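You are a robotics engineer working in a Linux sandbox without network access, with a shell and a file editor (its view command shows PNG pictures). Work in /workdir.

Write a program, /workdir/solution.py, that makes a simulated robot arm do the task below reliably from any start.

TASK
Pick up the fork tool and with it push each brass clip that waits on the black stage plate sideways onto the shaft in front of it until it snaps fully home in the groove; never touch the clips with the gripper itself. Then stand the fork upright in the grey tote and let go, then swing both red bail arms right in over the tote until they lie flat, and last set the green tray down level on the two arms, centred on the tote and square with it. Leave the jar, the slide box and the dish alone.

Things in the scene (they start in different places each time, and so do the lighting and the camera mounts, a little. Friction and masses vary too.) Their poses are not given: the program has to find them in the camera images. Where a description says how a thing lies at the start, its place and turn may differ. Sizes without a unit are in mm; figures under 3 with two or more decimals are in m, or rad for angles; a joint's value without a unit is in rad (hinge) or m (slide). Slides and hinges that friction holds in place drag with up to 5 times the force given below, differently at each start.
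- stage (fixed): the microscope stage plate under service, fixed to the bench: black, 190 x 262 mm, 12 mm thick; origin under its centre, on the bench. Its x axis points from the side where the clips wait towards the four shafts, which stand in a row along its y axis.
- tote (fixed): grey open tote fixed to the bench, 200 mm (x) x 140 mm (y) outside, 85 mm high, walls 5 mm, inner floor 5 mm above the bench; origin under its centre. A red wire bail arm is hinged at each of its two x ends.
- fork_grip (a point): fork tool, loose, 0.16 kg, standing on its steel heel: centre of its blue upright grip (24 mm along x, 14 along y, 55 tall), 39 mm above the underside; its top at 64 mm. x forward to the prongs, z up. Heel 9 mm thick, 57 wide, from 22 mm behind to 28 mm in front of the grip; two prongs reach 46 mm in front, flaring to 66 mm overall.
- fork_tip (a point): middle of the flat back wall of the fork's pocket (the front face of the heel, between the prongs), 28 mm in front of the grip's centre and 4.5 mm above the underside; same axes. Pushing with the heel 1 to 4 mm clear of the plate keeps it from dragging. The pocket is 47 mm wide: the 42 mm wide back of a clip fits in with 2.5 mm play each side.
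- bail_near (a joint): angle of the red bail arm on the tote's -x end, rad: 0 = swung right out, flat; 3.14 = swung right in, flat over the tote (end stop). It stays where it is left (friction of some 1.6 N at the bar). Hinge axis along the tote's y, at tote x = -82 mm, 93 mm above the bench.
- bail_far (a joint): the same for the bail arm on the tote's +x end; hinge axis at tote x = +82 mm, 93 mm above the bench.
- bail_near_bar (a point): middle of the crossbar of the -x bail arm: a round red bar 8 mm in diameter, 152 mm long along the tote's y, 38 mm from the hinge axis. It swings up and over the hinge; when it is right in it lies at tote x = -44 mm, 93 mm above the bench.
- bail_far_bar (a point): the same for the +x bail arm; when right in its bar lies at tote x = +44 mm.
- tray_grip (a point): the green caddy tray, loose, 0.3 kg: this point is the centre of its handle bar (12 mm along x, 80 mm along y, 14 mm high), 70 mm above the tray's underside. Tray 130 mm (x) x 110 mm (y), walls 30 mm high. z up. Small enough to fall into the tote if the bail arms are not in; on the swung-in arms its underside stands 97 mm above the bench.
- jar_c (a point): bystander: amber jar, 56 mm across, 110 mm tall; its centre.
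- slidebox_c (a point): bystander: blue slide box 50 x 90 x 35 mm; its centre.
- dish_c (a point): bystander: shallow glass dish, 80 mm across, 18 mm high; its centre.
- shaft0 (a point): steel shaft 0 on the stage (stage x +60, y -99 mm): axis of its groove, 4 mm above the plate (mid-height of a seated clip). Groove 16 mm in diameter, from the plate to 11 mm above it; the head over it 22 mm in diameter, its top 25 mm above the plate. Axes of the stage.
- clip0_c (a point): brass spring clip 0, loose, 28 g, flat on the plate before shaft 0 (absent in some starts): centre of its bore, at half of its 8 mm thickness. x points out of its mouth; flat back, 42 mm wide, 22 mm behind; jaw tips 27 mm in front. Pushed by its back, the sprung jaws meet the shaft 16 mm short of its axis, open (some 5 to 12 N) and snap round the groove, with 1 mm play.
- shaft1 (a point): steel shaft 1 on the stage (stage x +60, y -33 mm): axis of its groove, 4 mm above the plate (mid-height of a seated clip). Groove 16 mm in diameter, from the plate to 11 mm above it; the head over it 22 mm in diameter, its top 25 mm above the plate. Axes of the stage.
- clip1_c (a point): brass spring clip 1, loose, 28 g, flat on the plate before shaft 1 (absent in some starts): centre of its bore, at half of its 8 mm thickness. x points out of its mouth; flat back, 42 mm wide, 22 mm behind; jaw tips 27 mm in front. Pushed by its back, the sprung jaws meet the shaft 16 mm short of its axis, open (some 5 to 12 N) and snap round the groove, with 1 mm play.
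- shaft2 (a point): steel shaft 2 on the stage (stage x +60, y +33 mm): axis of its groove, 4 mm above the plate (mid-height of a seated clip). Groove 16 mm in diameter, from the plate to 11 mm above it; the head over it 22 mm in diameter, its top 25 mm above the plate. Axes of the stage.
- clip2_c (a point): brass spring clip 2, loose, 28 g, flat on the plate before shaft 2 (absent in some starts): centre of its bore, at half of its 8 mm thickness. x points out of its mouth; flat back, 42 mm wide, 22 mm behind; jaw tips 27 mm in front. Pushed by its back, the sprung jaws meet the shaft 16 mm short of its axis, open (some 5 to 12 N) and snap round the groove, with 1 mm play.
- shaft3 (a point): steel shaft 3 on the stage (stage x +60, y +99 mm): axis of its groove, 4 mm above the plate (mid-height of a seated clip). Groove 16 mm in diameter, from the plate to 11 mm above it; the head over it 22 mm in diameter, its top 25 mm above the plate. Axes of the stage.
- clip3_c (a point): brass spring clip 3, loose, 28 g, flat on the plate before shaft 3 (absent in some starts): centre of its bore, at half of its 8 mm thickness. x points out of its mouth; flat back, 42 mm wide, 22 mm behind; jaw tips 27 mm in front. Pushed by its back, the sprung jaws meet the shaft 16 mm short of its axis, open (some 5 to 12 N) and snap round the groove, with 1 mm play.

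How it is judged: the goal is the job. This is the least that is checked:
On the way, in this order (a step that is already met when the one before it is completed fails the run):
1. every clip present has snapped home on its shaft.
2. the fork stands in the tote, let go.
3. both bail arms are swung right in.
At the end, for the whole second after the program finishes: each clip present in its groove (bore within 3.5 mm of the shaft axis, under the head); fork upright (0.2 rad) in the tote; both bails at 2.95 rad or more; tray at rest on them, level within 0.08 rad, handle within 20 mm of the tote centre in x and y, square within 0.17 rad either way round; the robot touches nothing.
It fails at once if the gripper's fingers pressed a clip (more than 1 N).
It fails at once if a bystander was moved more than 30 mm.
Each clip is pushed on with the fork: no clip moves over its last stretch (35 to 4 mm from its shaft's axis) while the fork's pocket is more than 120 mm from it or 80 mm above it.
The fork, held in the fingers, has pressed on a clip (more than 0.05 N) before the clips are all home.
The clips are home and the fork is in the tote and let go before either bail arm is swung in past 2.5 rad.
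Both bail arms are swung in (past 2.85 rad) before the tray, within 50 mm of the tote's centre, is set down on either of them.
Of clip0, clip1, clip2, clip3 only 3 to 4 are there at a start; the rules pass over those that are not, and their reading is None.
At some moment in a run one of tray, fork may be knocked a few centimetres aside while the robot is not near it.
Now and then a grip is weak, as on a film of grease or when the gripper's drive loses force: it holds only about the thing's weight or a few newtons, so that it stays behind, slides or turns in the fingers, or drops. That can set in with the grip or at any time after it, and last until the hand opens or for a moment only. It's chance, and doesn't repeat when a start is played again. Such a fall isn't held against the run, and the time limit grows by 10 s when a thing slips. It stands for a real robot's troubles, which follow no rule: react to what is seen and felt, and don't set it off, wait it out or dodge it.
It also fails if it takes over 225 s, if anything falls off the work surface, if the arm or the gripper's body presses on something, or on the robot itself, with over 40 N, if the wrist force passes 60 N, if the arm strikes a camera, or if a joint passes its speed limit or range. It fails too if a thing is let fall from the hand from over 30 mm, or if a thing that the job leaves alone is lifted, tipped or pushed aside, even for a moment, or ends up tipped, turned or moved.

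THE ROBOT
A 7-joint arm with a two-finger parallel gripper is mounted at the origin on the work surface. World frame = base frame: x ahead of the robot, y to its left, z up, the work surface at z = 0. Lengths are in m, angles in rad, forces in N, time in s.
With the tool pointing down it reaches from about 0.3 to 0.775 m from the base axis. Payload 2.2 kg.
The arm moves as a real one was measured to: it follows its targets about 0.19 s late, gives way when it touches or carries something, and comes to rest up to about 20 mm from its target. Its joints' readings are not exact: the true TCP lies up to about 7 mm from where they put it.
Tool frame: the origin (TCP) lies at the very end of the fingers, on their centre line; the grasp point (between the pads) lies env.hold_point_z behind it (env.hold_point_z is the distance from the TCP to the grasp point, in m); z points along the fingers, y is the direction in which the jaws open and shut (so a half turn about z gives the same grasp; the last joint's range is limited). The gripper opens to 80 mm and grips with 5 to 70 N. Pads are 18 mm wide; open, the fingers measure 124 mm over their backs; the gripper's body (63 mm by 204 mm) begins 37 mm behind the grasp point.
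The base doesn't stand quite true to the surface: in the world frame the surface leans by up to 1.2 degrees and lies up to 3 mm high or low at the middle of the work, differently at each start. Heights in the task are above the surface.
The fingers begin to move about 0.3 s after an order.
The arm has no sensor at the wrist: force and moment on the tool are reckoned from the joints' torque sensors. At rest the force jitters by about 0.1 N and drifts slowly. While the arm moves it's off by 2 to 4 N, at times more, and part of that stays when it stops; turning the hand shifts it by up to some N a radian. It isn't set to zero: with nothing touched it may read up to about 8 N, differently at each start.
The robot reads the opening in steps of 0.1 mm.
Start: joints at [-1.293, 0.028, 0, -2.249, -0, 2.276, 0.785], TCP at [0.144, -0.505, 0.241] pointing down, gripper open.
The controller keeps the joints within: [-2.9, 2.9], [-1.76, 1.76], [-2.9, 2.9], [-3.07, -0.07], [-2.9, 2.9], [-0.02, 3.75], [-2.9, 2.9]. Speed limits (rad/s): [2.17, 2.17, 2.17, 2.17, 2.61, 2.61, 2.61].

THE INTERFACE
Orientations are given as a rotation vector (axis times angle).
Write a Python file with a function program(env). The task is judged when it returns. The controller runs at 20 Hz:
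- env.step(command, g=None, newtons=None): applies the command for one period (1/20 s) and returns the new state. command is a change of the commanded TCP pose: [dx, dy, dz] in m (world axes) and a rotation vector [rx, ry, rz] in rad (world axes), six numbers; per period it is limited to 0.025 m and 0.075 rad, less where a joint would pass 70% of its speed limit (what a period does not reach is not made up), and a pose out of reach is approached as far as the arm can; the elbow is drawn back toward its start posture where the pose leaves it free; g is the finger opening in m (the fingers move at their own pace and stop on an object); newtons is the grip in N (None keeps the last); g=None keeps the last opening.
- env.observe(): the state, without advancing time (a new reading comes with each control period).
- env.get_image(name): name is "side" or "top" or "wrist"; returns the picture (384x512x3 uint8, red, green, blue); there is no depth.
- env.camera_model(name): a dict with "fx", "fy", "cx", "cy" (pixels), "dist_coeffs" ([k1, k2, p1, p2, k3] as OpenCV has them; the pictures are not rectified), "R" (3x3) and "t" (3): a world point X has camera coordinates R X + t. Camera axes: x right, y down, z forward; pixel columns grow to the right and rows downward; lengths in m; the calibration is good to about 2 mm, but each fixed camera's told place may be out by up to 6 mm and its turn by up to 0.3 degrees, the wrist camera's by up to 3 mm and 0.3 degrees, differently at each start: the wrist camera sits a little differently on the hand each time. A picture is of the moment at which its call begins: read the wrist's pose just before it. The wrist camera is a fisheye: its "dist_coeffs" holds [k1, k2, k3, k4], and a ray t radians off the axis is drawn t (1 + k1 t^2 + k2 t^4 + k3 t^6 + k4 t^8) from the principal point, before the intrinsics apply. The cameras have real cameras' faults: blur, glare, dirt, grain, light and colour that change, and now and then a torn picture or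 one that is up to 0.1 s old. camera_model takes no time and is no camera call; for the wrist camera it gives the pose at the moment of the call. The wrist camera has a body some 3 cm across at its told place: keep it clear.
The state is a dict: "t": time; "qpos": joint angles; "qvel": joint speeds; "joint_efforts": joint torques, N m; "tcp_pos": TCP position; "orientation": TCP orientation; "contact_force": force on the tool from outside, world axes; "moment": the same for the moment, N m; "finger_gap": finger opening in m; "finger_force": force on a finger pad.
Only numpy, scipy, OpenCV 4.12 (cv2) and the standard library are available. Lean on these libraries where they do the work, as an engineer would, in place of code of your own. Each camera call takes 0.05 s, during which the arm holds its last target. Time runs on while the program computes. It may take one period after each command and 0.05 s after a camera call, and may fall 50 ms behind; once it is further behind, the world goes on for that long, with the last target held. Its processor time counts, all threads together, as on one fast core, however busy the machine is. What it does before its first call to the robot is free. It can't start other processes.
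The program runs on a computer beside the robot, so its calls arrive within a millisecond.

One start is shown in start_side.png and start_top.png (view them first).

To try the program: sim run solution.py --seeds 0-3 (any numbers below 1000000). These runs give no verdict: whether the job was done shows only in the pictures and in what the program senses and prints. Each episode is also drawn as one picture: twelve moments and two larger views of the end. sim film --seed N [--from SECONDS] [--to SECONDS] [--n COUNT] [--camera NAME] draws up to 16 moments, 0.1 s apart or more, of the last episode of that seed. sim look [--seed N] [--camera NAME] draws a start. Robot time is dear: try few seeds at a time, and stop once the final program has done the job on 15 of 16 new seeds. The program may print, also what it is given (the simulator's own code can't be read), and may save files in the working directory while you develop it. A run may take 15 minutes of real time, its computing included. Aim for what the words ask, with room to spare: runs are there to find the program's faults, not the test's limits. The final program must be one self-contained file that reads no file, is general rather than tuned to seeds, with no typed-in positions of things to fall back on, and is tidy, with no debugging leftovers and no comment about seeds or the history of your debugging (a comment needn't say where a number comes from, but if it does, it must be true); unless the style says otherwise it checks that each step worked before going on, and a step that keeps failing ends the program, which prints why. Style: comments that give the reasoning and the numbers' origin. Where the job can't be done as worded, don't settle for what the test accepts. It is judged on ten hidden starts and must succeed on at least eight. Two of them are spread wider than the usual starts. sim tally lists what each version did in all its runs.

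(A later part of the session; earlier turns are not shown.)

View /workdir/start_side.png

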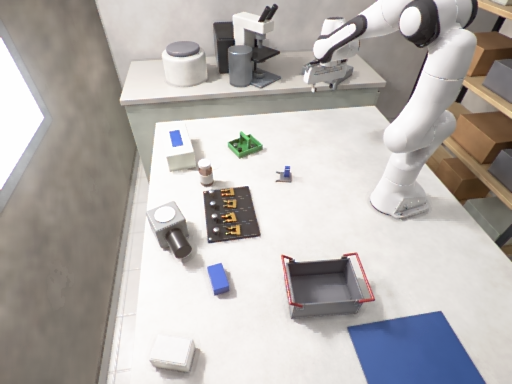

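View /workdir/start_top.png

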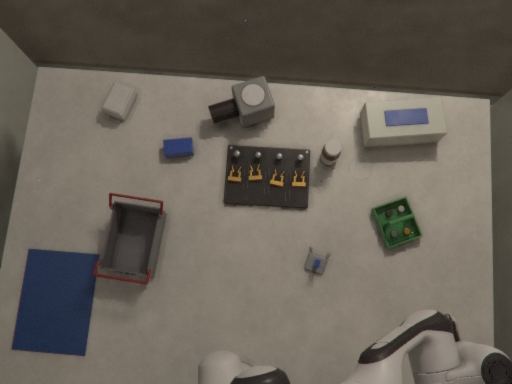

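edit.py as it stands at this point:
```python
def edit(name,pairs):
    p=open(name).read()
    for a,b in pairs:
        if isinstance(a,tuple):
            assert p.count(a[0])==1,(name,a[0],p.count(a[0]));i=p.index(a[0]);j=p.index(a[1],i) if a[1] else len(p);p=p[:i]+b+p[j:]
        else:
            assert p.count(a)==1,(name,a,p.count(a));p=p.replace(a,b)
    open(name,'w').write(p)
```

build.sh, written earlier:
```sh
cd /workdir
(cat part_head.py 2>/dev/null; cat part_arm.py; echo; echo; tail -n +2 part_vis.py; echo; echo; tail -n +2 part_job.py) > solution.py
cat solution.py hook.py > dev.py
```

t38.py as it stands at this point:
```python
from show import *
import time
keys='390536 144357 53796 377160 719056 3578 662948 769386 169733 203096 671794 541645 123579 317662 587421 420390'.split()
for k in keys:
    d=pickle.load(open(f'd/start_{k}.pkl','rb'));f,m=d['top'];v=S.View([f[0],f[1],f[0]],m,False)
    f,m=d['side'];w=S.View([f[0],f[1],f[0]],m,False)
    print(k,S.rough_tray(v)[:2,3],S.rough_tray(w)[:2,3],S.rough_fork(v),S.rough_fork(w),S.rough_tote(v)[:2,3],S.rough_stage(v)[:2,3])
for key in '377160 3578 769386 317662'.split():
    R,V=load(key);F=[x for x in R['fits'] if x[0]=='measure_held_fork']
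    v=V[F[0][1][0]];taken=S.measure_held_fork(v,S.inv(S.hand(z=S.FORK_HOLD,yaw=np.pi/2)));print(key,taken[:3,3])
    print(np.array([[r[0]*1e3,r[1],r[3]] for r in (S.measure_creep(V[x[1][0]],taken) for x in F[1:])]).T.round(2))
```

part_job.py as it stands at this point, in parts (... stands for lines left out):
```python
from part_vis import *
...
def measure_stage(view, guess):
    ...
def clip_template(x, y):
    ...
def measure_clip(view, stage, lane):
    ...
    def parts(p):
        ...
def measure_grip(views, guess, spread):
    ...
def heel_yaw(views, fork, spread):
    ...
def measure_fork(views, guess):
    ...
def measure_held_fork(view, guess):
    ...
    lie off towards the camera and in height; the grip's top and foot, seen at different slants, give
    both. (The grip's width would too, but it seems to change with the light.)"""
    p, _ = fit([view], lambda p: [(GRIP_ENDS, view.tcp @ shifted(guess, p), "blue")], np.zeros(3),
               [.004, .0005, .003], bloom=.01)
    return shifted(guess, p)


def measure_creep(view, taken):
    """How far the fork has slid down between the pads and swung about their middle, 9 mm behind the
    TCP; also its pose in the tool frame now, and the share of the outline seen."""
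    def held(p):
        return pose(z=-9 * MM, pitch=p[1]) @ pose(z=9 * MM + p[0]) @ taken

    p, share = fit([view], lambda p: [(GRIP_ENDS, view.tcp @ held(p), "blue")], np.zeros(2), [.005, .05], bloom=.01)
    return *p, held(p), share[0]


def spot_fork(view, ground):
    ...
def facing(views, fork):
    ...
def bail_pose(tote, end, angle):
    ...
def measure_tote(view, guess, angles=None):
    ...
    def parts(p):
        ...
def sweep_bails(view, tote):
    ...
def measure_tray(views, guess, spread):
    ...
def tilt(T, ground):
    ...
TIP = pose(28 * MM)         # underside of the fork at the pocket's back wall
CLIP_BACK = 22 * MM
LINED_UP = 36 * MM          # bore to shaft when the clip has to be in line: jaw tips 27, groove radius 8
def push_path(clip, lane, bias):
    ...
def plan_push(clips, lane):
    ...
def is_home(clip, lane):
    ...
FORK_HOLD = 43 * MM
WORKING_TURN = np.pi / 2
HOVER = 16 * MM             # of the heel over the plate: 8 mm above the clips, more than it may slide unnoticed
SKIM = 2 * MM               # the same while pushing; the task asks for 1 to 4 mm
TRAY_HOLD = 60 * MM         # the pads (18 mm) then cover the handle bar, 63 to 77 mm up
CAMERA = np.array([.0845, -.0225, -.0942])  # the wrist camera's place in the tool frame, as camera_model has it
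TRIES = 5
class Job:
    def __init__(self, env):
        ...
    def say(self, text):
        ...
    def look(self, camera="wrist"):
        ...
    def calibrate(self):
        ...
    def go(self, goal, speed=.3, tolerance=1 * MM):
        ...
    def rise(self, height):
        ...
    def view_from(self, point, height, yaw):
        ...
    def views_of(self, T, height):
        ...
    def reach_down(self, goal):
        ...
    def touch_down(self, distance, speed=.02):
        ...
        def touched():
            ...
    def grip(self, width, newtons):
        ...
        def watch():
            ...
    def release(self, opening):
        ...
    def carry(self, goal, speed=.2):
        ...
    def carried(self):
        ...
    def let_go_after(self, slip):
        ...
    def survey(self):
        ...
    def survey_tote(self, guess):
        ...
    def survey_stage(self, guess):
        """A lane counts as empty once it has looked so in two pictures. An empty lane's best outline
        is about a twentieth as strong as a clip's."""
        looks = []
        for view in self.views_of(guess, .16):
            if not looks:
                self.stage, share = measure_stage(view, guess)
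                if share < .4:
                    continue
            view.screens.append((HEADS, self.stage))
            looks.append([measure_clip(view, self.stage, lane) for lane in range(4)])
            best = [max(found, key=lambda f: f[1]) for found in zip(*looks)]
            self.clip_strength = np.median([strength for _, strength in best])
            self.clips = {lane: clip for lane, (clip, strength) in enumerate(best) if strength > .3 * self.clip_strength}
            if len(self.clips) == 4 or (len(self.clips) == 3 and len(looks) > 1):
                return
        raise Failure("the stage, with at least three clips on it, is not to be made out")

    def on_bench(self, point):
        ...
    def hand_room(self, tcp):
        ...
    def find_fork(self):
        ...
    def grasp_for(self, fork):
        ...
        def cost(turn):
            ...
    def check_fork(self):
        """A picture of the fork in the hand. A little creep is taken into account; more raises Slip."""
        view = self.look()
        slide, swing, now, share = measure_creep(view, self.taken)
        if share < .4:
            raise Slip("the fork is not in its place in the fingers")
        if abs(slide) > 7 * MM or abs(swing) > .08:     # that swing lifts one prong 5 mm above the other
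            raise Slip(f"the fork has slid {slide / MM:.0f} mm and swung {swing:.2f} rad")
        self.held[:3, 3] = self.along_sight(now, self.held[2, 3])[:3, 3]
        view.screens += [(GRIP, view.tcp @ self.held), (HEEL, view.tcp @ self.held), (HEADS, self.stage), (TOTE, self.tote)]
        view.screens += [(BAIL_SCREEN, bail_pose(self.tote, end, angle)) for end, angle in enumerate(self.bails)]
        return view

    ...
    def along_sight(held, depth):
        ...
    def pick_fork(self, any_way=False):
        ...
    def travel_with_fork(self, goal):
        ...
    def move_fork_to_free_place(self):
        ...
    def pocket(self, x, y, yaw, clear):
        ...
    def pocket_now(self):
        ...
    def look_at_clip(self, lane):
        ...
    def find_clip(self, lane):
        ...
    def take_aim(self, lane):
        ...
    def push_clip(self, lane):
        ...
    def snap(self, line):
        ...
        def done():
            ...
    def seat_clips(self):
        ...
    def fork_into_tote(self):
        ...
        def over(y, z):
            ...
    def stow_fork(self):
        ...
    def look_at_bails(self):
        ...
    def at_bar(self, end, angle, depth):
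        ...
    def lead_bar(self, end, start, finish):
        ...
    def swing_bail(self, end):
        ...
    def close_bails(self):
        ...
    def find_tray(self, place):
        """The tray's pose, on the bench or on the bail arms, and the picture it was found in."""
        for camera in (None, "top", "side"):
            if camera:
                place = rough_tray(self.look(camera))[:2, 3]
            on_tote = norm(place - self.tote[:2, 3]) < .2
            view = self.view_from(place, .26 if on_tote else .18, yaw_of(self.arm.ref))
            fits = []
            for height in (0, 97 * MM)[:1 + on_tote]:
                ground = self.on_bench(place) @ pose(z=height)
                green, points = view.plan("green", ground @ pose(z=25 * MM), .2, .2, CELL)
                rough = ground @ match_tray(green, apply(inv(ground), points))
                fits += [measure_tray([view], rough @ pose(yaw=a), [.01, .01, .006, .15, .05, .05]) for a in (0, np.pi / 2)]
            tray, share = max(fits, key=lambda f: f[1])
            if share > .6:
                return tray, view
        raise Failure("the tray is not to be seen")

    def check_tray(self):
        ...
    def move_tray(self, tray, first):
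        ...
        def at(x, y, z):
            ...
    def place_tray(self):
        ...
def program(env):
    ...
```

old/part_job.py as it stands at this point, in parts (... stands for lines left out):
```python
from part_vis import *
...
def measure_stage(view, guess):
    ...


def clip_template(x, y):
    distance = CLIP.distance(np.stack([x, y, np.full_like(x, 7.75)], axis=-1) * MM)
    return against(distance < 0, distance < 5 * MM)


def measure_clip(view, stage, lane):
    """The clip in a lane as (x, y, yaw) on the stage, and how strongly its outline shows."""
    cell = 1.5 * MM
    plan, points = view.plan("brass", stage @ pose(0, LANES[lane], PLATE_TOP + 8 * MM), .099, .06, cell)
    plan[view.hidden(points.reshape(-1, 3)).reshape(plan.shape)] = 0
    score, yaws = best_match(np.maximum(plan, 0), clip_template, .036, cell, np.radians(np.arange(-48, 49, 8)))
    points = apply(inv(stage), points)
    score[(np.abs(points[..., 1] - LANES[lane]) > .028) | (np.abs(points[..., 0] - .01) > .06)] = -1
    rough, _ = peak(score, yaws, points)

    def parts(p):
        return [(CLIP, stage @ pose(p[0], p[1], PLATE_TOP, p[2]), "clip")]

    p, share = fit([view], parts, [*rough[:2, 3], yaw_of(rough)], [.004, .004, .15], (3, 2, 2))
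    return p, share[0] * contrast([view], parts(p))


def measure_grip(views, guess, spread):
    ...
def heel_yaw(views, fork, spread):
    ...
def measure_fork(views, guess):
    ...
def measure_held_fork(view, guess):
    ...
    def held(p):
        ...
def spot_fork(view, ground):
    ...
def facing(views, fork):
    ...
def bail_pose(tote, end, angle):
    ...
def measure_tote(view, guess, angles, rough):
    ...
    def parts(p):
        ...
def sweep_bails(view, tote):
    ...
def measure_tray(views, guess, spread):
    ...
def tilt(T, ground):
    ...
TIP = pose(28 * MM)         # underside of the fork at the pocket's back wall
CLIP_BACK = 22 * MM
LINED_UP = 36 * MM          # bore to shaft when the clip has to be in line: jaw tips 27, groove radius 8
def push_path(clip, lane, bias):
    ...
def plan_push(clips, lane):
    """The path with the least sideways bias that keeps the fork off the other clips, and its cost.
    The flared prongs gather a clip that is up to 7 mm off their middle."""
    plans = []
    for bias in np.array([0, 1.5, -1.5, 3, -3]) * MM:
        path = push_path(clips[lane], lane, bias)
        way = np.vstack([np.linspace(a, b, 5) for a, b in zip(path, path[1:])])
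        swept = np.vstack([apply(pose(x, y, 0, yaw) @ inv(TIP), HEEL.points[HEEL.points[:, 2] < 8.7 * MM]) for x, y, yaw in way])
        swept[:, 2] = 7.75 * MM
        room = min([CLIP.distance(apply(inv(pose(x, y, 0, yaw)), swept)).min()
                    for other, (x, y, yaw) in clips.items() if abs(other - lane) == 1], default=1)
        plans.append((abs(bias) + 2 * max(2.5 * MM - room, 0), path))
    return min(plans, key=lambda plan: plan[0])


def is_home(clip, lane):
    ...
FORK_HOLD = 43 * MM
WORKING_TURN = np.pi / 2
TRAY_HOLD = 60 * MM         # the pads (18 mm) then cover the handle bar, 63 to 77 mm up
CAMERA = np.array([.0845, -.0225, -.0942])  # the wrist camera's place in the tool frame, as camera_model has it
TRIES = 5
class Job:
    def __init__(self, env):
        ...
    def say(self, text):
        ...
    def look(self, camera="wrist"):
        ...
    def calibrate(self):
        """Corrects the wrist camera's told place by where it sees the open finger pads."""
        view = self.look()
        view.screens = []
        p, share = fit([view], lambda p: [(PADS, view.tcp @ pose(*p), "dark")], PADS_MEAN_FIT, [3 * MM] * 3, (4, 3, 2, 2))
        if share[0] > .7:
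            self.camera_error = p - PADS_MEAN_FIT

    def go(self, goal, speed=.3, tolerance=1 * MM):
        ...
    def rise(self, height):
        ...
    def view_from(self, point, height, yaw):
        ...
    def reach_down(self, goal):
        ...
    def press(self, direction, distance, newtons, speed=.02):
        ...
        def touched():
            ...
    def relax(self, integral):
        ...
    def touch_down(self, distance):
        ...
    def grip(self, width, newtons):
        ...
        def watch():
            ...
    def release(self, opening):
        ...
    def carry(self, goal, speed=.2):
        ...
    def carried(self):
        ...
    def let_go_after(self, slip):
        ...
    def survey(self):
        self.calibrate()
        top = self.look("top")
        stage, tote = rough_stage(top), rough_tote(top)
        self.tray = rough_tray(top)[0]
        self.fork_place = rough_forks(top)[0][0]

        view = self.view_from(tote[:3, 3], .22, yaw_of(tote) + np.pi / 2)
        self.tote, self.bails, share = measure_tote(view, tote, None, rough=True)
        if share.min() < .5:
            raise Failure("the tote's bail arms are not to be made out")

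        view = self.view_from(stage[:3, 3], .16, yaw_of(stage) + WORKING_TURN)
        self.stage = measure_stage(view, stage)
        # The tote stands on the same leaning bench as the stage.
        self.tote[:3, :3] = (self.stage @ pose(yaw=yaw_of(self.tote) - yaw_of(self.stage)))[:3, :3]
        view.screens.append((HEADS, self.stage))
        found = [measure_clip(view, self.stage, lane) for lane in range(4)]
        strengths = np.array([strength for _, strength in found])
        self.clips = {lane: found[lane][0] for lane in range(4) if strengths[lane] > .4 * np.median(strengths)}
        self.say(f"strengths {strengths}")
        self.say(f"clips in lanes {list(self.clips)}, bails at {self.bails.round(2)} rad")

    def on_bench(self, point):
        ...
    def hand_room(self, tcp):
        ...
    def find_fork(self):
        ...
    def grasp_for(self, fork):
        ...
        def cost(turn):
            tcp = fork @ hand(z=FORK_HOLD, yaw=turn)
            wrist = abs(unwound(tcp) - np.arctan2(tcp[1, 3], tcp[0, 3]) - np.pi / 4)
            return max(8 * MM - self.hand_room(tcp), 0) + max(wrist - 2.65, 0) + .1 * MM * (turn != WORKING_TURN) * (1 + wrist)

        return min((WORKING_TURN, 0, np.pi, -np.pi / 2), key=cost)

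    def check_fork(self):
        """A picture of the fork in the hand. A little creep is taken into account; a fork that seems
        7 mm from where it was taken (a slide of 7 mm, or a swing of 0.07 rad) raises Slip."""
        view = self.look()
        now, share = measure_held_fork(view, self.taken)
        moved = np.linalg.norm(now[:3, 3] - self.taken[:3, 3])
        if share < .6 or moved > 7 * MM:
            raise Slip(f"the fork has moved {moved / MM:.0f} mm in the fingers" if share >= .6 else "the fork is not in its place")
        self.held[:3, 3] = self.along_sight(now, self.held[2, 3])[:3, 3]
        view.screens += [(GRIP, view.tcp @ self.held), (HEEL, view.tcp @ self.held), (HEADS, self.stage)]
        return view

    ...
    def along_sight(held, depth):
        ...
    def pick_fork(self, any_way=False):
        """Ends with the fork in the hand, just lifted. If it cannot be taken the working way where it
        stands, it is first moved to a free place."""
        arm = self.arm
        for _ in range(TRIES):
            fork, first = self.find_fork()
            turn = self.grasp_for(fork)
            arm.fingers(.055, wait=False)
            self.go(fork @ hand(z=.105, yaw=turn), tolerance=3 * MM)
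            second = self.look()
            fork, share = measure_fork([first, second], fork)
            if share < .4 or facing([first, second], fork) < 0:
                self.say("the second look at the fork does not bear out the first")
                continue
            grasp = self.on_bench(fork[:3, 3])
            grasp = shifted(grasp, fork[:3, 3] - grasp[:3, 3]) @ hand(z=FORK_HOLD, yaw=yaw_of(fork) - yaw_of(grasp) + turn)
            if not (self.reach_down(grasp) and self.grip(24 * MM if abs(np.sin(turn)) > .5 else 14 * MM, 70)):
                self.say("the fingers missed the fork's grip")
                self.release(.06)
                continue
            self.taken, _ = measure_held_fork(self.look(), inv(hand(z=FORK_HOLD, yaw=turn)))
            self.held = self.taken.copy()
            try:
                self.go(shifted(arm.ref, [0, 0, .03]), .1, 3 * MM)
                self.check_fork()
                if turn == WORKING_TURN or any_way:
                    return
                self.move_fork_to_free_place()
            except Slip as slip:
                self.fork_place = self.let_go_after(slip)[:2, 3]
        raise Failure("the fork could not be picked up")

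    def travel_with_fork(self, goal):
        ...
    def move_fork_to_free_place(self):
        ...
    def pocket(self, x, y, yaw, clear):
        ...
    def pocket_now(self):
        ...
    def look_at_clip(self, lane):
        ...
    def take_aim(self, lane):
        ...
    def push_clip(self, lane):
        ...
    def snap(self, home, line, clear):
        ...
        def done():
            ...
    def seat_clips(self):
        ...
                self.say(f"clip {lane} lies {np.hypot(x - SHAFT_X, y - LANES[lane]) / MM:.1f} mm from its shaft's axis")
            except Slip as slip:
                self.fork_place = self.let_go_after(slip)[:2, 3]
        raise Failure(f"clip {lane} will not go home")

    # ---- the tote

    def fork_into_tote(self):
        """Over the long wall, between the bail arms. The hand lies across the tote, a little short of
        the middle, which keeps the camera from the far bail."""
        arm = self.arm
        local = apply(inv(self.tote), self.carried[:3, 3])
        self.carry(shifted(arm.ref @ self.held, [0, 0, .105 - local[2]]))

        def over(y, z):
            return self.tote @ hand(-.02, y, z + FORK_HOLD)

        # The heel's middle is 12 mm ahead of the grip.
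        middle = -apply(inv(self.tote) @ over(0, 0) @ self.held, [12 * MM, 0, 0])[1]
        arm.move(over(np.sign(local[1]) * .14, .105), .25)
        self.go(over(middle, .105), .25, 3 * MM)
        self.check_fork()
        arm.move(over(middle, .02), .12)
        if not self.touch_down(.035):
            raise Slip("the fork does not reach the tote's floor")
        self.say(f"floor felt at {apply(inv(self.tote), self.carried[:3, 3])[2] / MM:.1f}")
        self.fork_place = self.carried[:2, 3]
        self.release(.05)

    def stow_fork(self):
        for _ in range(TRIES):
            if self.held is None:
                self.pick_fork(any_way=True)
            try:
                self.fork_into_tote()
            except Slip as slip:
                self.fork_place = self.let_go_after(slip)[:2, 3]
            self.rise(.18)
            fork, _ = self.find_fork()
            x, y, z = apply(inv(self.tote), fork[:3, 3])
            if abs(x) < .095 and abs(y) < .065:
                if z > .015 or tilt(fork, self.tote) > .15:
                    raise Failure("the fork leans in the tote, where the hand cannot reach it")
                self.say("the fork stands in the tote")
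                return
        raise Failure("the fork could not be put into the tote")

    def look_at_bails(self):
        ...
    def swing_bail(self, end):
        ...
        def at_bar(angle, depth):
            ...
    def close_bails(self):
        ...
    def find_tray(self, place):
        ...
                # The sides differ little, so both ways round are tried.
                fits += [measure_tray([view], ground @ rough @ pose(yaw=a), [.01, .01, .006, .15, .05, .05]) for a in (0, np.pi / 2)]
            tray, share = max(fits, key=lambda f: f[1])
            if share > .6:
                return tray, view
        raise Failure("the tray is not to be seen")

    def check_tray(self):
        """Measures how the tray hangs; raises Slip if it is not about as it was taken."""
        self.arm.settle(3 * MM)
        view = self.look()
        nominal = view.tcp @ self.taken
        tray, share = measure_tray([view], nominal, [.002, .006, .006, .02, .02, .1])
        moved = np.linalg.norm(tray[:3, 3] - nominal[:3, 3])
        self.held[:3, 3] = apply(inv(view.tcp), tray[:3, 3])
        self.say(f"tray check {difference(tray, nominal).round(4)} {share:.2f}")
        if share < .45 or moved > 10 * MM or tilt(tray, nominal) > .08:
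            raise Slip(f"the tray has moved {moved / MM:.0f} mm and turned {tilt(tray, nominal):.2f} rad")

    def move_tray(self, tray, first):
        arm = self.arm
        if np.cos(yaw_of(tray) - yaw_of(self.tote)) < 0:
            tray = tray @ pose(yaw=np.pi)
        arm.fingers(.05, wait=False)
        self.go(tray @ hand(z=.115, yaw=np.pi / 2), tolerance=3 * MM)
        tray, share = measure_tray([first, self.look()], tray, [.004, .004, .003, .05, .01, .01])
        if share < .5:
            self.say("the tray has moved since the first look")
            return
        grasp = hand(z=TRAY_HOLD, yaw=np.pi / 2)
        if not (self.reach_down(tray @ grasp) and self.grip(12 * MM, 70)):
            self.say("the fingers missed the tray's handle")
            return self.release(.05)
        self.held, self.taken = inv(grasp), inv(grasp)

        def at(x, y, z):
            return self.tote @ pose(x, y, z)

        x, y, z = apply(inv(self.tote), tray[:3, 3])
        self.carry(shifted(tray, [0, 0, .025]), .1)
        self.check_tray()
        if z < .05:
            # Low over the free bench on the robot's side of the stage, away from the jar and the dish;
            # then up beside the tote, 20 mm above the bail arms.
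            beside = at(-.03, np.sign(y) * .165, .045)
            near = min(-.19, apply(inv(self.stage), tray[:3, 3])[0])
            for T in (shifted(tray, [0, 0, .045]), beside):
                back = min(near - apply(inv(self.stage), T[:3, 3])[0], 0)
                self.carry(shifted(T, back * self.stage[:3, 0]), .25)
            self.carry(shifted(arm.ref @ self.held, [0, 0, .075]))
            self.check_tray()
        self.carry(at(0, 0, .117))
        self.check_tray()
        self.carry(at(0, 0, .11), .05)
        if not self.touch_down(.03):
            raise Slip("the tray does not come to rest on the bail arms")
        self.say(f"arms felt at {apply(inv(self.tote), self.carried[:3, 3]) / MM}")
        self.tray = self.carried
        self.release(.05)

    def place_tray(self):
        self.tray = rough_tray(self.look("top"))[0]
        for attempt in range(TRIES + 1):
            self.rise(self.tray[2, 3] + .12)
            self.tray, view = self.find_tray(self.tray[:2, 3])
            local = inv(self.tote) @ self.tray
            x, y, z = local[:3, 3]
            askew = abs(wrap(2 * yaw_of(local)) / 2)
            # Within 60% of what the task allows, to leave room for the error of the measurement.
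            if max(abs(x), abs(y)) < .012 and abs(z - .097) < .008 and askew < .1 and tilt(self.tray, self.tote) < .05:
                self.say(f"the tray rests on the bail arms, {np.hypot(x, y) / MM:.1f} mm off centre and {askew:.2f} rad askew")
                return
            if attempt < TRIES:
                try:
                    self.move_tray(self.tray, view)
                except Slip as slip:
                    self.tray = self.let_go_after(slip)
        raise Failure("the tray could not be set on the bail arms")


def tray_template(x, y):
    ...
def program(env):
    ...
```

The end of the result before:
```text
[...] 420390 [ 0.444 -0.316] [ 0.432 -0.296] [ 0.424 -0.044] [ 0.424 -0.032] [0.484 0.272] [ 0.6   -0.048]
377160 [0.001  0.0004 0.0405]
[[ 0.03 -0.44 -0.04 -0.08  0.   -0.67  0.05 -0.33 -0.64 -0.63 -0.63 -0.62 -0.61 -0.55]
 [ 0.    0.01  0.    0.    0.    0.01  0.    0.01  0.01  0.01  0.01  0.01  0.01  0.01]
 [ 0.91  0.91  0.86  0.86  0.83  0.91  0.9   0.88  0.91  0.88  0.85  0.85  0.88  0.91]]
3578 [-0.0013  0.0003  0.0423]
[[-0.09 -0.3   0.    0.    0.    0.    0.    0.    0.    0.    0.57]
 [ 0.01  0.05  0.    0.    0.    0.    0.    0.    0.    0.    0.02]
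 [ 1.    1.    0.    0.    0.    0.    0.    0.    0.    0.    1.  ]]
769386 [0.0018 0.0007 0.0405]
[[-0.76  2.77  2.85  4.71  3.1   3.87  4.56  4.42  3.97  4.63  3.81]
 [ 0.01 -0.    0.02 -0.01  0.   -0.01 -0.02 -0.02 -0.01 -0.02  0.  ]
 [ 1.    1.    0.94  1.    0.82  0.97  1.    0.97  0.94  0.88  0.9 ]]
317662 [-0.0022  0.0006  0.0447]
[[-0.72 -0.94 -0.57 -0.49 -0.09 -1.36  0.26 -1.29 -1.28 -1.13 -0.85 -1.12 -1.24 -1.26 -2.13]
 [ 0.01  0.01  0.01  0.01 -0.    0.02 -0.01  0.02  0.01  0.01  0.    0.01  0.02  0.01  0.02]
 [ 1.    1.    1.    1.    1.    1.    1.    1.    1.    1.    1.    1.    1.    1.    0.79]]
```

```bash
cd /workdir && wc -l part_*.py old/*; grep -c "def " solution.py; grep -o "def [a-z_]*" solution.py | sort | uniq -d; sed -i 's/^    v=V\[F\[0\]\[1\]\[0\]\];/    for v in V: v.screens=v.screens[:3]\n&/; s/^for k in keys:/for k in []:/' t38.py; python3 t38.py
```

```text
   222 part_arm.py
    10 part_head.py
   784 part_job.py
   349 part_vis.py
   199 old/part_arm.py
   755 old/part_job.py
   350 old/part_vis.py
  2669 total
127
def __init__
def cost
def outline
def parts
377160 [0.001  0.0004 0.0405]
[[ 0.03 -0.44 -0.01 -0.06  0.01 -0.67  0.07 -0.34 -0.64 -0.63 -0.63 -0.62 -0.61 -0.55]
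 [ 0.    0.01  0.    0.    0.    0.01  0.    0.01  0.01  0.01  0.01  0.01  0.01  0.01]
 [ 0.91  0.91  0.91  0.91  0.91  0.91  0.91  0.88  0.91  0.88  0.85  0.85  0.88  0.91]]
3578 [-0.0013  0.0003  0.0423]
[[-0.09 -0.3  -0.11 -0.18 -0.96 -0.96 -0.34 -0.8  -0.91 -0.91 -1.03]
 [ 0.01  0.05  0.05  0.05  0.06  0.07  0.05  0.06  0.07  0.07  0.03]
 [ 1.    1.    1.    1.    1.    1.    1.    1.    1.    1.    0.74]]
769386 [0.0018 0.0007 0.0405]
[[-0.76  4.7   4.89  4.77  4.39  3.88  4.56  4.45  3.97  4.63  3.82]
 [ 0.01 -0.01 -0.02 -0.01 -0.02 -0.01 -0.02 -0.02 -0.01 -0.02  0.  ]
 [ 1.    1.    0.97  1.    0.88  0.85  1.    0.88  0.94  0.88  0.91]]
317662 [-0.0022  0.0006  0.0447]
[[-0.72 -0.94 -0.42 -0.5  -0.52 -1.29 -0.43 -1.22 -1.28 -1.13 -0.84 -1.12 -1.24 -1.26 -2.13]
 [ 0.01  0.01  0.01  0.01  0.01  0.02  0.01  0.01  0.01  0.02  0.    0.01  0.02  0.01  0.02]
 [ 1.    1.    1.    1.    1.    1.    1.    1.    1.    1.    1.    1.    1.    1.    0.79]]
```

```bash
cd /workdir && python3 - <<'E'
from edit import edit
edit('part_job.py',[
("abs(swing) > .08:     # that swing lifts one prong 5 mm above the other","abs(swing) > .1:      # that swing lifts one prong 6 mm above the other"),
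('''        swept = np.vstack([apply(pose(x, y, 0, yaw) @ inv(TIP), HEEL.points[HEEL.points[:, 2] < 8.7 * MM]) for x, y, yaw in way])
''','''        swept = np.vstack([apply(pose(x, y, 0, yaw) @ inv(TIP), rim) for x, y, yaw in way])
'''),
('''    plans = []
''','''    plans, rim = [], HEEL.points[HEEL.points[:, 2] < 8.7 * MM]
'''),
('''        p, share = fit([view], lambda p: [(PADS, view.tcp @ pose(*p), "dark")], PADS_MEAN_FIT, [3 * MM] * 3, (4, 3, 2, 2))
''','''        p, share = fit([view], lambda p: [(PADS, view.tcp @ pose(*p), "dark")], PADS_MEAN_FIT,
                       [3 * MM] * 3, (4, 3, 2, 2))
'''),
('''            self.clips = {lane: clip for lane, (clip, strength) in enumerate(best) if strength > .3 * self.clip_strength}
''','''            self.clips = {i: clip for i, (clip, strength) in enumerate(best) if strength > .3 * self.clip_strength}
'''),
('''        view.screens += [(GRIP, view.tcp @ self.held), (HEEL, view.tcp @ self.held), (HEADS, self.stage), (TOTE, self.tote)]
''','''        fork = view.tcp @ self.held
        view.screens += [(GRIP, fork), (HEEL, fork), (HEADS, self.stage), (TOTE, self.tote)]
'''),
('''            grasp = self.on_bench(fork[:3, 3])
            grasp = shifted(grasp, fork[:3, 3] - grasp[:3, 3]) @ hand(z=FORK_HOLD, yaw=yaw_of(fork) - yaw_of(grasp) + turn)
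''','''            # Square to the bench, whose lean is better known than the small fork's.
            upright = shifted(self.stage, fork[:3, 3] - self.stage[:3, 3]) @ pose(yaw=yaw_of(fork) - yaw_of(self.stage))
            grasp = upright @ hand(z=FORK_HOLD, yaw=turn)
'''),
('''                fits += [measure_tray([view], rough @ pose(yaw=a), [.01, .01, .006, .15, .05, .05]) for a in (0, np.pi / 2)]
''','''                fits += [measure_tray([view], rough @ pose(yaw=a), [.01, .01, .006, .15, .05, .05])
                         for a in (0, np.pi / 2)]
'''),
('''                self.say(f"the tray rests on the bail arms, {np.hypot(x, y) / MM:.1f} mm off centre and {askew:.2f} rad askew")
''','''                self.say(f"the tray rests on the arms, {np.hypot(x, y) / MM:.1f} mm off centre, {askew:.2f} rad askew")
'''),
])
E
cat >> hook.py <<'E'

# ---- margins, and faults injected to exercise the recovery code
def _tell(name,fmt):
    f=globals()[name]
    def g(*a,**k):
        r=f(*a,**k);print('        ',name,fmt(r));return r
    globals()[name]=g
_tell('facing',lambda r:'%.3f'%r)
_tell('measure_creep',lambda r:'%.1f %.3f %.2f'%(r[0]*1e3,r[1],r[3]))
_tell('measure_clip',lambda r:f'{r[0]*[1e3,1e3,1]} {r[1]:.2f}')
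_along=Job.along_sight
def _al(held,depth):
    if _sys._getframe(1).f_code.co_name=='push_clip':print('         felt %.1f'%((depth-held[2,3])*1e3))
    return _along(held,depth)
Job.along_sight=staticmethod(_al)
_FAULTS=eval(open('faults.txt').read());_F=dict(plan=[],count={},on=None)
def _trigger(name):
    f=getattr(Job,name)
    def g(self,*a,**k):
        n=_F['count'][name]=_F['count'].get(name,0)+1
        for nm,i,delay,kind in _F['plan']:
            if (nm,i)==(name,n):_F['on']=(self.arm.state['t']+delay,kind);print('INJECT',kind,'at',_F['on'][0])
        return f(self,*a,**k)
    setattr(Job,name,g)
for _n in ('snap','push_clip','fork_into_tote','check_tray','lead_bar','check_fork'):_trigger(_n)
class _Env:
    def __init__(s,env):s.env=env;s.t=0
    def __getattr__(s,n):return getattr(s.env,n)
    def step(s,d,g=None,newtons=None):
        if _F['on'] and s.t>=_F['on'][0]:
            t0,kind=_F['on']
            if g>0 or (kind=='drop' and s.t>t0+.35):_F['on']=None;newtons=newtons or 70
            elif kind=='drop':g=.03
            else:newtons=5
        st=s.env.step(d,g,newtons);s.t=st['t'];return st
_program2=program
def program(env):
    _F.update(plan=_FAULTS.get(int(abs(env.camera_model('top')['t'][0])*1e7),[]),count={},on=None)
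    _program2(_Env(env))
E
cat > faults.txt <<'E'
{144357:[('snap',1,0,'weak'),('check_tray',1,1.5,'drop')],
 123579:[('push_clip',2,.5,'drop'),('check_tray',2,-.0,'drop')],
 587421:[('fork_into_tote',1,1.2,'drop'),('lead_bar',1,3.,'drop')]}
E
sh build.sh; sim run dev.py --seeds 1,12,14,11
```

```text
seed 1: ran (145.58 s, 2.78 s of it while the program computed)
  peaks (forces smoothed over 0.04 s; joint_speed as a share of its limit): {'wrist_N': 29.21, 'joint_speed': 0.56}
  printed:
    key 144357
             measure_clip [ -7.3909 -99.9127  -0.0463] 0.44
             measure_clip [ -2.117  -38.8354   0.0192] 0.47
             measure_clip [-7.0391 36.2842 -0.0177] 0.48
             measure_clip [-17.7682  68.6843   0.7691] 0.01
             measure_clip [ -7.5355 -99.1222  -0.0382] 0.43
             measure_clip [ -2.2237 -38.015    0.0179] 0.45
             measure_clip [-7.2786 37.0396 -0.0179] 0.45
             measure_clip [-19.8007  71.145    0.8828] 0.01
       8.7 s  clips in lanes [0, 1, 2], bail arms at [0.49 0.08] rad
             facing 0.293
             facing 0.500
             measure_creep -0.8 0.018 1.00
             measure_creep -0.4 0.003 1.00
             measure_clip [ -7.9382 -95.734   -0.0396] 0.29
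             felt -2.3
             measure_creep -0.3 0.010 1.00
             measure_clip [ 24.3093 -99.9663   0.0369] 0.25
    INJECT weak at 27.25
             measure_creep 0.4 0.006 1.00
             measure_clip [ 60.8239 -99.9977  -0.0011] 0.22
      30.9 s  clip 0 lies 1.3 mm from its shaft's axis
             measure_creep 0.7 0.003 1.00
             measure_clip [ -0.7882 -39.2719   0.0258] 0.30
             felt 2.0
             measure_creep -0.1 0.013 1.00
             measure_clip [ 24.3251 -35.215    0.0136] 0.25
      43.1 s  slip: the fingers went from 23.5 to 25.6 mm
             facing 0.324
             facing 0.492
             measure_creep -0.2 0.010 1.00
      52.1 s  moving the fork to where it can be taken the working way
             facing 0.272
             facing 0.534
             measure_creep -0.2 0.000 1.00
             measure_creep -0.1 0.006 1.00
             measure_clip [ 60.0036 -32.9239   0.011 ] 0.18
      65.3 s  clip 1 lies 0.1 mm from its shaft's axis
             measure_creep -0.6 0.013 1.00
             measure_clip [-5.3547 35.5005 -0.0092] 0.32
             felt 0.0
             measure_creep -1.0 0.007 1.00
             measure_clip [25.9462 33.2959  0.0119] 0.27
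             measure_creep -1.4 0.009 1.00
             measure_clip [60.6355 31.5286  0.0114] 0.24
      77.0 s  clip 2 lies 1.6 mm from its shaft's axis
             facing 0.371
      88.1 s  the fork stands in the tote
     112.5 s  bail arms at [3.15 3.13] rad
    INJECT drop at 122.8917
     123.2 s  slip: the fingers went from 11.6 to 13.8 mm
     144.1 s  the tray rests on the arms, 2.5 mm off centre, 0.00 rad askew
     144.1 s  done
seed 12: ran (122.23 s, 3.53 s of it while the program computed)
  peaks (forces smoothed over 0.04 s; joint_speed as a share of its limit): {'wrist_N': 15.1, 'joint_speed': 0.45}
  printed:
    key 123579
             measure_clip [  -6.6905 -102.6127   -0.1742] 0.70
             measure_clip [  5.3792 -29.1082   0.0128] 0.57
             measure_clip [-12.0234  29.8113  -0.0195] 0.53
             measure_clip [ -3.9865 103.9171  -0.1312] 0.47
       7.2 s  clips in lanes [0, 1, 2, 3], bail arms at [0.49 0.59] rad
             facing 0.276
             facing 0.494
             measure_creep -0.9 0.020 1.00
             measure_creep -1.0 -0.005 0.91
             measure_clip [ -7.128  -98.3733  -0.1713] 0.47
             felt -3.0
             measure_creep -0.6 -0.014 0.85
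             measure_clip [  25.0076 -100.5708    0.0095] 0.48
             measure_creep -0.9 -0.007 0.85
             measure_clip [  60.7796 -100.3796    0.0053] 0.36
      30.4 s  clip 0 lies 1.6 mm from its shaft's axis
    INJECT drop at 30.9333
      31.3 s  slip: the fingers went from 23.5 to 25.7 mm
             facing 0.511
             facing 1.231
             measure_creep -0.1 0.010 1.00
      41.0 s  moving the fork to where it can be taken the working way
             facing 0.326
             facing 0.747
             measure_creep -0.0 0.014 0.97
             measure_creep 0.1 0.013 0.97
             measure_clip [  3.6317 -13.25    -0.0648] 0.45
             felt 6.0
             measure_creep -0.1 0.013 0.85
             measure_clip [ 25.6323 -15.8792   0.1838] 0.04
             measure_creep 0.1 0.015 1.00
             measure_clip [  3.2854 -14.5517  -0.0618] 0.24
      63.5 s  clip 1 lies 59.6 mm from its shaft's axis
             measure_creep -0.1 0.018 0.97
             measure_clip [ -0.3602 101.7518  -0.1372] 0.46
             felt -5.4
             measure_creep -0.0 0.004 0.50
             measure_clip [ 26.0208 100.4938   0.0146] 0.36
             measure_creep -0.5 0.013 0.47
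             measure_clip [60.3927 97.2986  0.0105] 0.30
      76.8 s  clip 3 lies 1.7 mm from its shaft's axis
             measure_creep -0.1 0.015 0.94
             measure_clip [  0.1355 -11.2678  -0.0639] 0.45
             felt 5.4
             measure_creep -0.0 0.014 0.85
             measure_clip [ 31.4235 -16.8601  -0.2074] 0.03
             measure_creep 0.1 0.015 1.00
             measure_clip [  3.1182 -15.4874  -0.0523] 0.21
      88.3 s  clip 1 lies 59.5 mm from its shaft's axis
             measure_creep -0.1 0.017 0.97
             measure_clip [  3.345  -14.7351  -0.06  ] 0.48
             felt 0.0
             measure_creep -0.1 0.014 0.85
             measure_clip [ 30.4752 -17.4132  -0.1568] 0.03
             measure_creep 0.1 0.015 1.00
             measure_clip [ -2.0197 -13.6192  -0.4612] 0.09
             measure_creep -0.1 0.018 1.00
             measure_clip [-21.2778  -5.2908  -0.7937] 0.03
             measure_creep -0.0 0.019 1.00
             measure_clip [ 37.8786 -17.5522   0.0916] 0.02
             measure_creep -0.1 0.018 1.00
             measure_clip [ 24.1121 -19.6281   0.108 ] 0.06
             measure_creep -0.1 0.019 1.00
             measure_clip [  3.1939 -16.495   -0.0952] 0.42
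     105.9 s  clip 1 lies 59.2 mm from its shaft's axis
             measure_creep -0.1 0.017 0.94
             measure_clip [  3.1482 -15.4575  -0.0615] 0.48
             felt -0.1
             measure_creep -0.0 0.014 0.91
             measure_clip [ 30.941  -19.2867  -0.2327] 0.04
             measure_creep 0.1 0.016 1.00
             measure_clip [ 1.9311 -7.99   -0.6898] 0.04
             measure_creep -0.1 0.017 1.00
             measure_clip [-20.724   -6.5773  -0.7419] 0.03
             measure_creep -0.1 0.019 1.00
             measure_clip [ 36.6357 -18.8135   0.1395] 0.03
             measure_creep -0.1 0.019 1.00
             measure_clip [ 23.1779 -20.7729   0.0539] 0.06
             measure_creep -0.1 0.019 1.00
             measure_clip [ 0.2319 -9.5853 -0.8361] 0.06
     120.9 s  stopped: clip 1 is not to be seen
seed 14: ran (111.32 s, 3.47 s of it while the program computed)
  peaks (forces smoothed over 0.04 s; joint_speed as a share of its limit): {'wrist_N': 28.66, 'joint_speed': 0.46}
  printed:
    key 587421
             measure_clip [  0.2916 -98.5211   0.0913] 0.61
             measure_clip [ -3.6011 -32.2498  -0.1939] 0.60
             measure_clip [ 0.2296 35.774   0.001 ] 0.52
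             measure_clip [ -9.0043 100.7228  -0.0839] 0.53
       7.2 s  clips in lanes [0, 1, 2, 3], bail arms at [0.51 0.76] rad
             facing 0.244
             facing 0.434
             measure_creep -0.3 0.001 1.00
             measure_creep -0.5 -0.015 0.97
             measure_clip [  0.0285 -94.4612   0.1022] 0.59
             felt -2.3
             measure_creep -0.0 -0.006 0.85
             measure_clip [ 24.3804 -99.7901  -0.0007] 0.51
             measure_creep -0.2 -0.020 0.91
             measure_clip [  61.2734 -100.3898   -0.0001] 0.54
      29.4 s  clip 0 lies 1.9 mm from its shaft's axis
             measure_creep -0.3 -0.007 0.97
             measure_clip [ -2.3027 -32.8096  -0.1868] 0.57
             felt 1.3
             measure_creep -0.4 -0.012 0.97
             measure_clip [ 24.9568 -33.3043   0.0021] 0.50
             measure_creep -0.0 0.006 0.97
             measure_clip [ 60.8336 -33.6108  -0.0382] 0.55
      41.9 s  clip 1 lies 1.0 mm from its shaft's axis
             measure_creep -0.9 0.006 0.94
             measure_clip [ 1.5232 35.0016  0.0089] 0.59
             felt 0.8
             measure_creep -0.7 -0.015 0.97
             measure_clip [25.4244 33.8907  0.007 ] 0.54
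             measure_creep -1.1 -0.008 0.97
             measure_clip [60.8745 31.8881 -0.0064] 0.56
      54.2 s  clip 2 lies 1.4 mm from its shaft's axis
             measure_creep -0.7 -0.010 0.94
             measure_clip [ -7.9224 100.2181  -0.0861] 0.59
             felt 1.2
             measure_creep -0.7 -0.010 0.97
             measure_clip [26.255  98.5645 -0.003 ] 0.54
             measure_creep -0.8 -0.005 0.88
             measure_clip [60.8356 97.633  -0.006 ] 0.54
      66.5 s  clip 3 lies 1.6 mm from its shaft's axis
    INJECT drop at 67.7167
      68.1 s  slip: the fingers went from 23.4 to 25.6 mm
             facing 0.181
             facing 0.172
      87.6 s  the second look at the fork does not bear out the first
             facing 0.111
      91.6 s  the second look at the fork does not bear out the first
             facing 0.087
      98.6 s  the second look at the fork does not bear out the first
             facing 0.107
             facing 0.088
     102.6 s  the fingers missed the fork's grip
             facing 0.150
             facing -0.006
     109.8 s  the second look at the fork does not bear out the first
     109.8 s  stopped: the fork could not be picked up
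seed 11: ran (115.29 s, 3.19 s of it while the program computed)
  peaks (forces smoothed over 0.04 s; joint_speed as a share of its limit): {'wrist_N': 23.48, 'joint_speed': 0.47}
  printed:
    key 541645
             measure_clip [-11.1167 -93.952   -0.1564] 0.51
             measure_clip [  6.5349 -31.5254   0.0017] 0.49
             measure_clip [ 0.32   30.2292  0.1284] 0.51
             measure_clip [23.2124 70.5303  0.6688] 0.02
             measure_clip [-11.2706 -93.2487  -0.1576] 0.44
             measure_clip [  6.4532 -30.9357   0.0065] 0.46
             measure_clip [ 0.1652 31.0809  0.1231] 0.50
             measure_clip [23.5488 71.4498  0.6174] 0.02
       8.6 s  clips in lanes [0, 1, 2], bail arms at [0.32 0.39] rad
             facing 0.309
             facing 0.435
             measure_creep -0.4 0.005 1.00
             measure_creep -0.3 0.012 1.00
             measure_clip [-11.3776 -89.8481  -0.161 ] 0.38
             felt -1.4
             measure_creep -0.4 -0.022 0.94
             measure_clip [ 24.2269 -96.0391   0.0347] 0.23
             measure_creep -0.3 0.001 0.97
             measure_clip [ 59.6071 -99.4313  -0.0069] 0.20
      30.8 s  clip 0 lies 0.6 mm from its shaft's axis
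             measure_creep -0.3 0.003 1.00
             measure_clip [  7.5795 -32.3776   0.0128] 0.35
             felt 1.0
             measure_creep -0.7 0.007 0.97
             measure_clip [ 24.0663 -32.4351   0.0223] 0.23
             measure_creep -0.4 -0.001 1.00
             measure_clip [ 59.6488 -32.9943  -0.0253] 0.24
      44.8 s  clip 1 lies 0.4 mm from its shaft's axis
             measure_creep -1.1 0.033 1.00
             measure_clip [ 1.3785 29.5921  0.1365] 0.35
             felt 1.3
             measure_creep -0.5 0.023 1.00
             measure_clip [25.4229 31.2127  0.0243] 0.23
             measure_creep -1.2 0.032 1.00
             measure_clip [60.0181 32.1443  0.0111] 0.23
      55.7 s  clip 2 lies 0.9 mm from its shaft's axis
             facing 0.360
      66.6 s  the fork stands in the tote
      91.3 s  bail arms at [3.16 3.09] rad
     113.5 s  the tray rests on the arms, 3.1 mm off centre, 0.00 rad askew
     113.5 s  done
seed 1 drawn, picture: /workdir/pics/film_33_1.png
seed 11 drawn, picture: /workdir/pics/film_33_11.png
seed 12 drawn, picture: /workdir/pics/film_33_12.png
seed 14 drawn, picture: /workdir/pics/film_33_14.png
4 run
```

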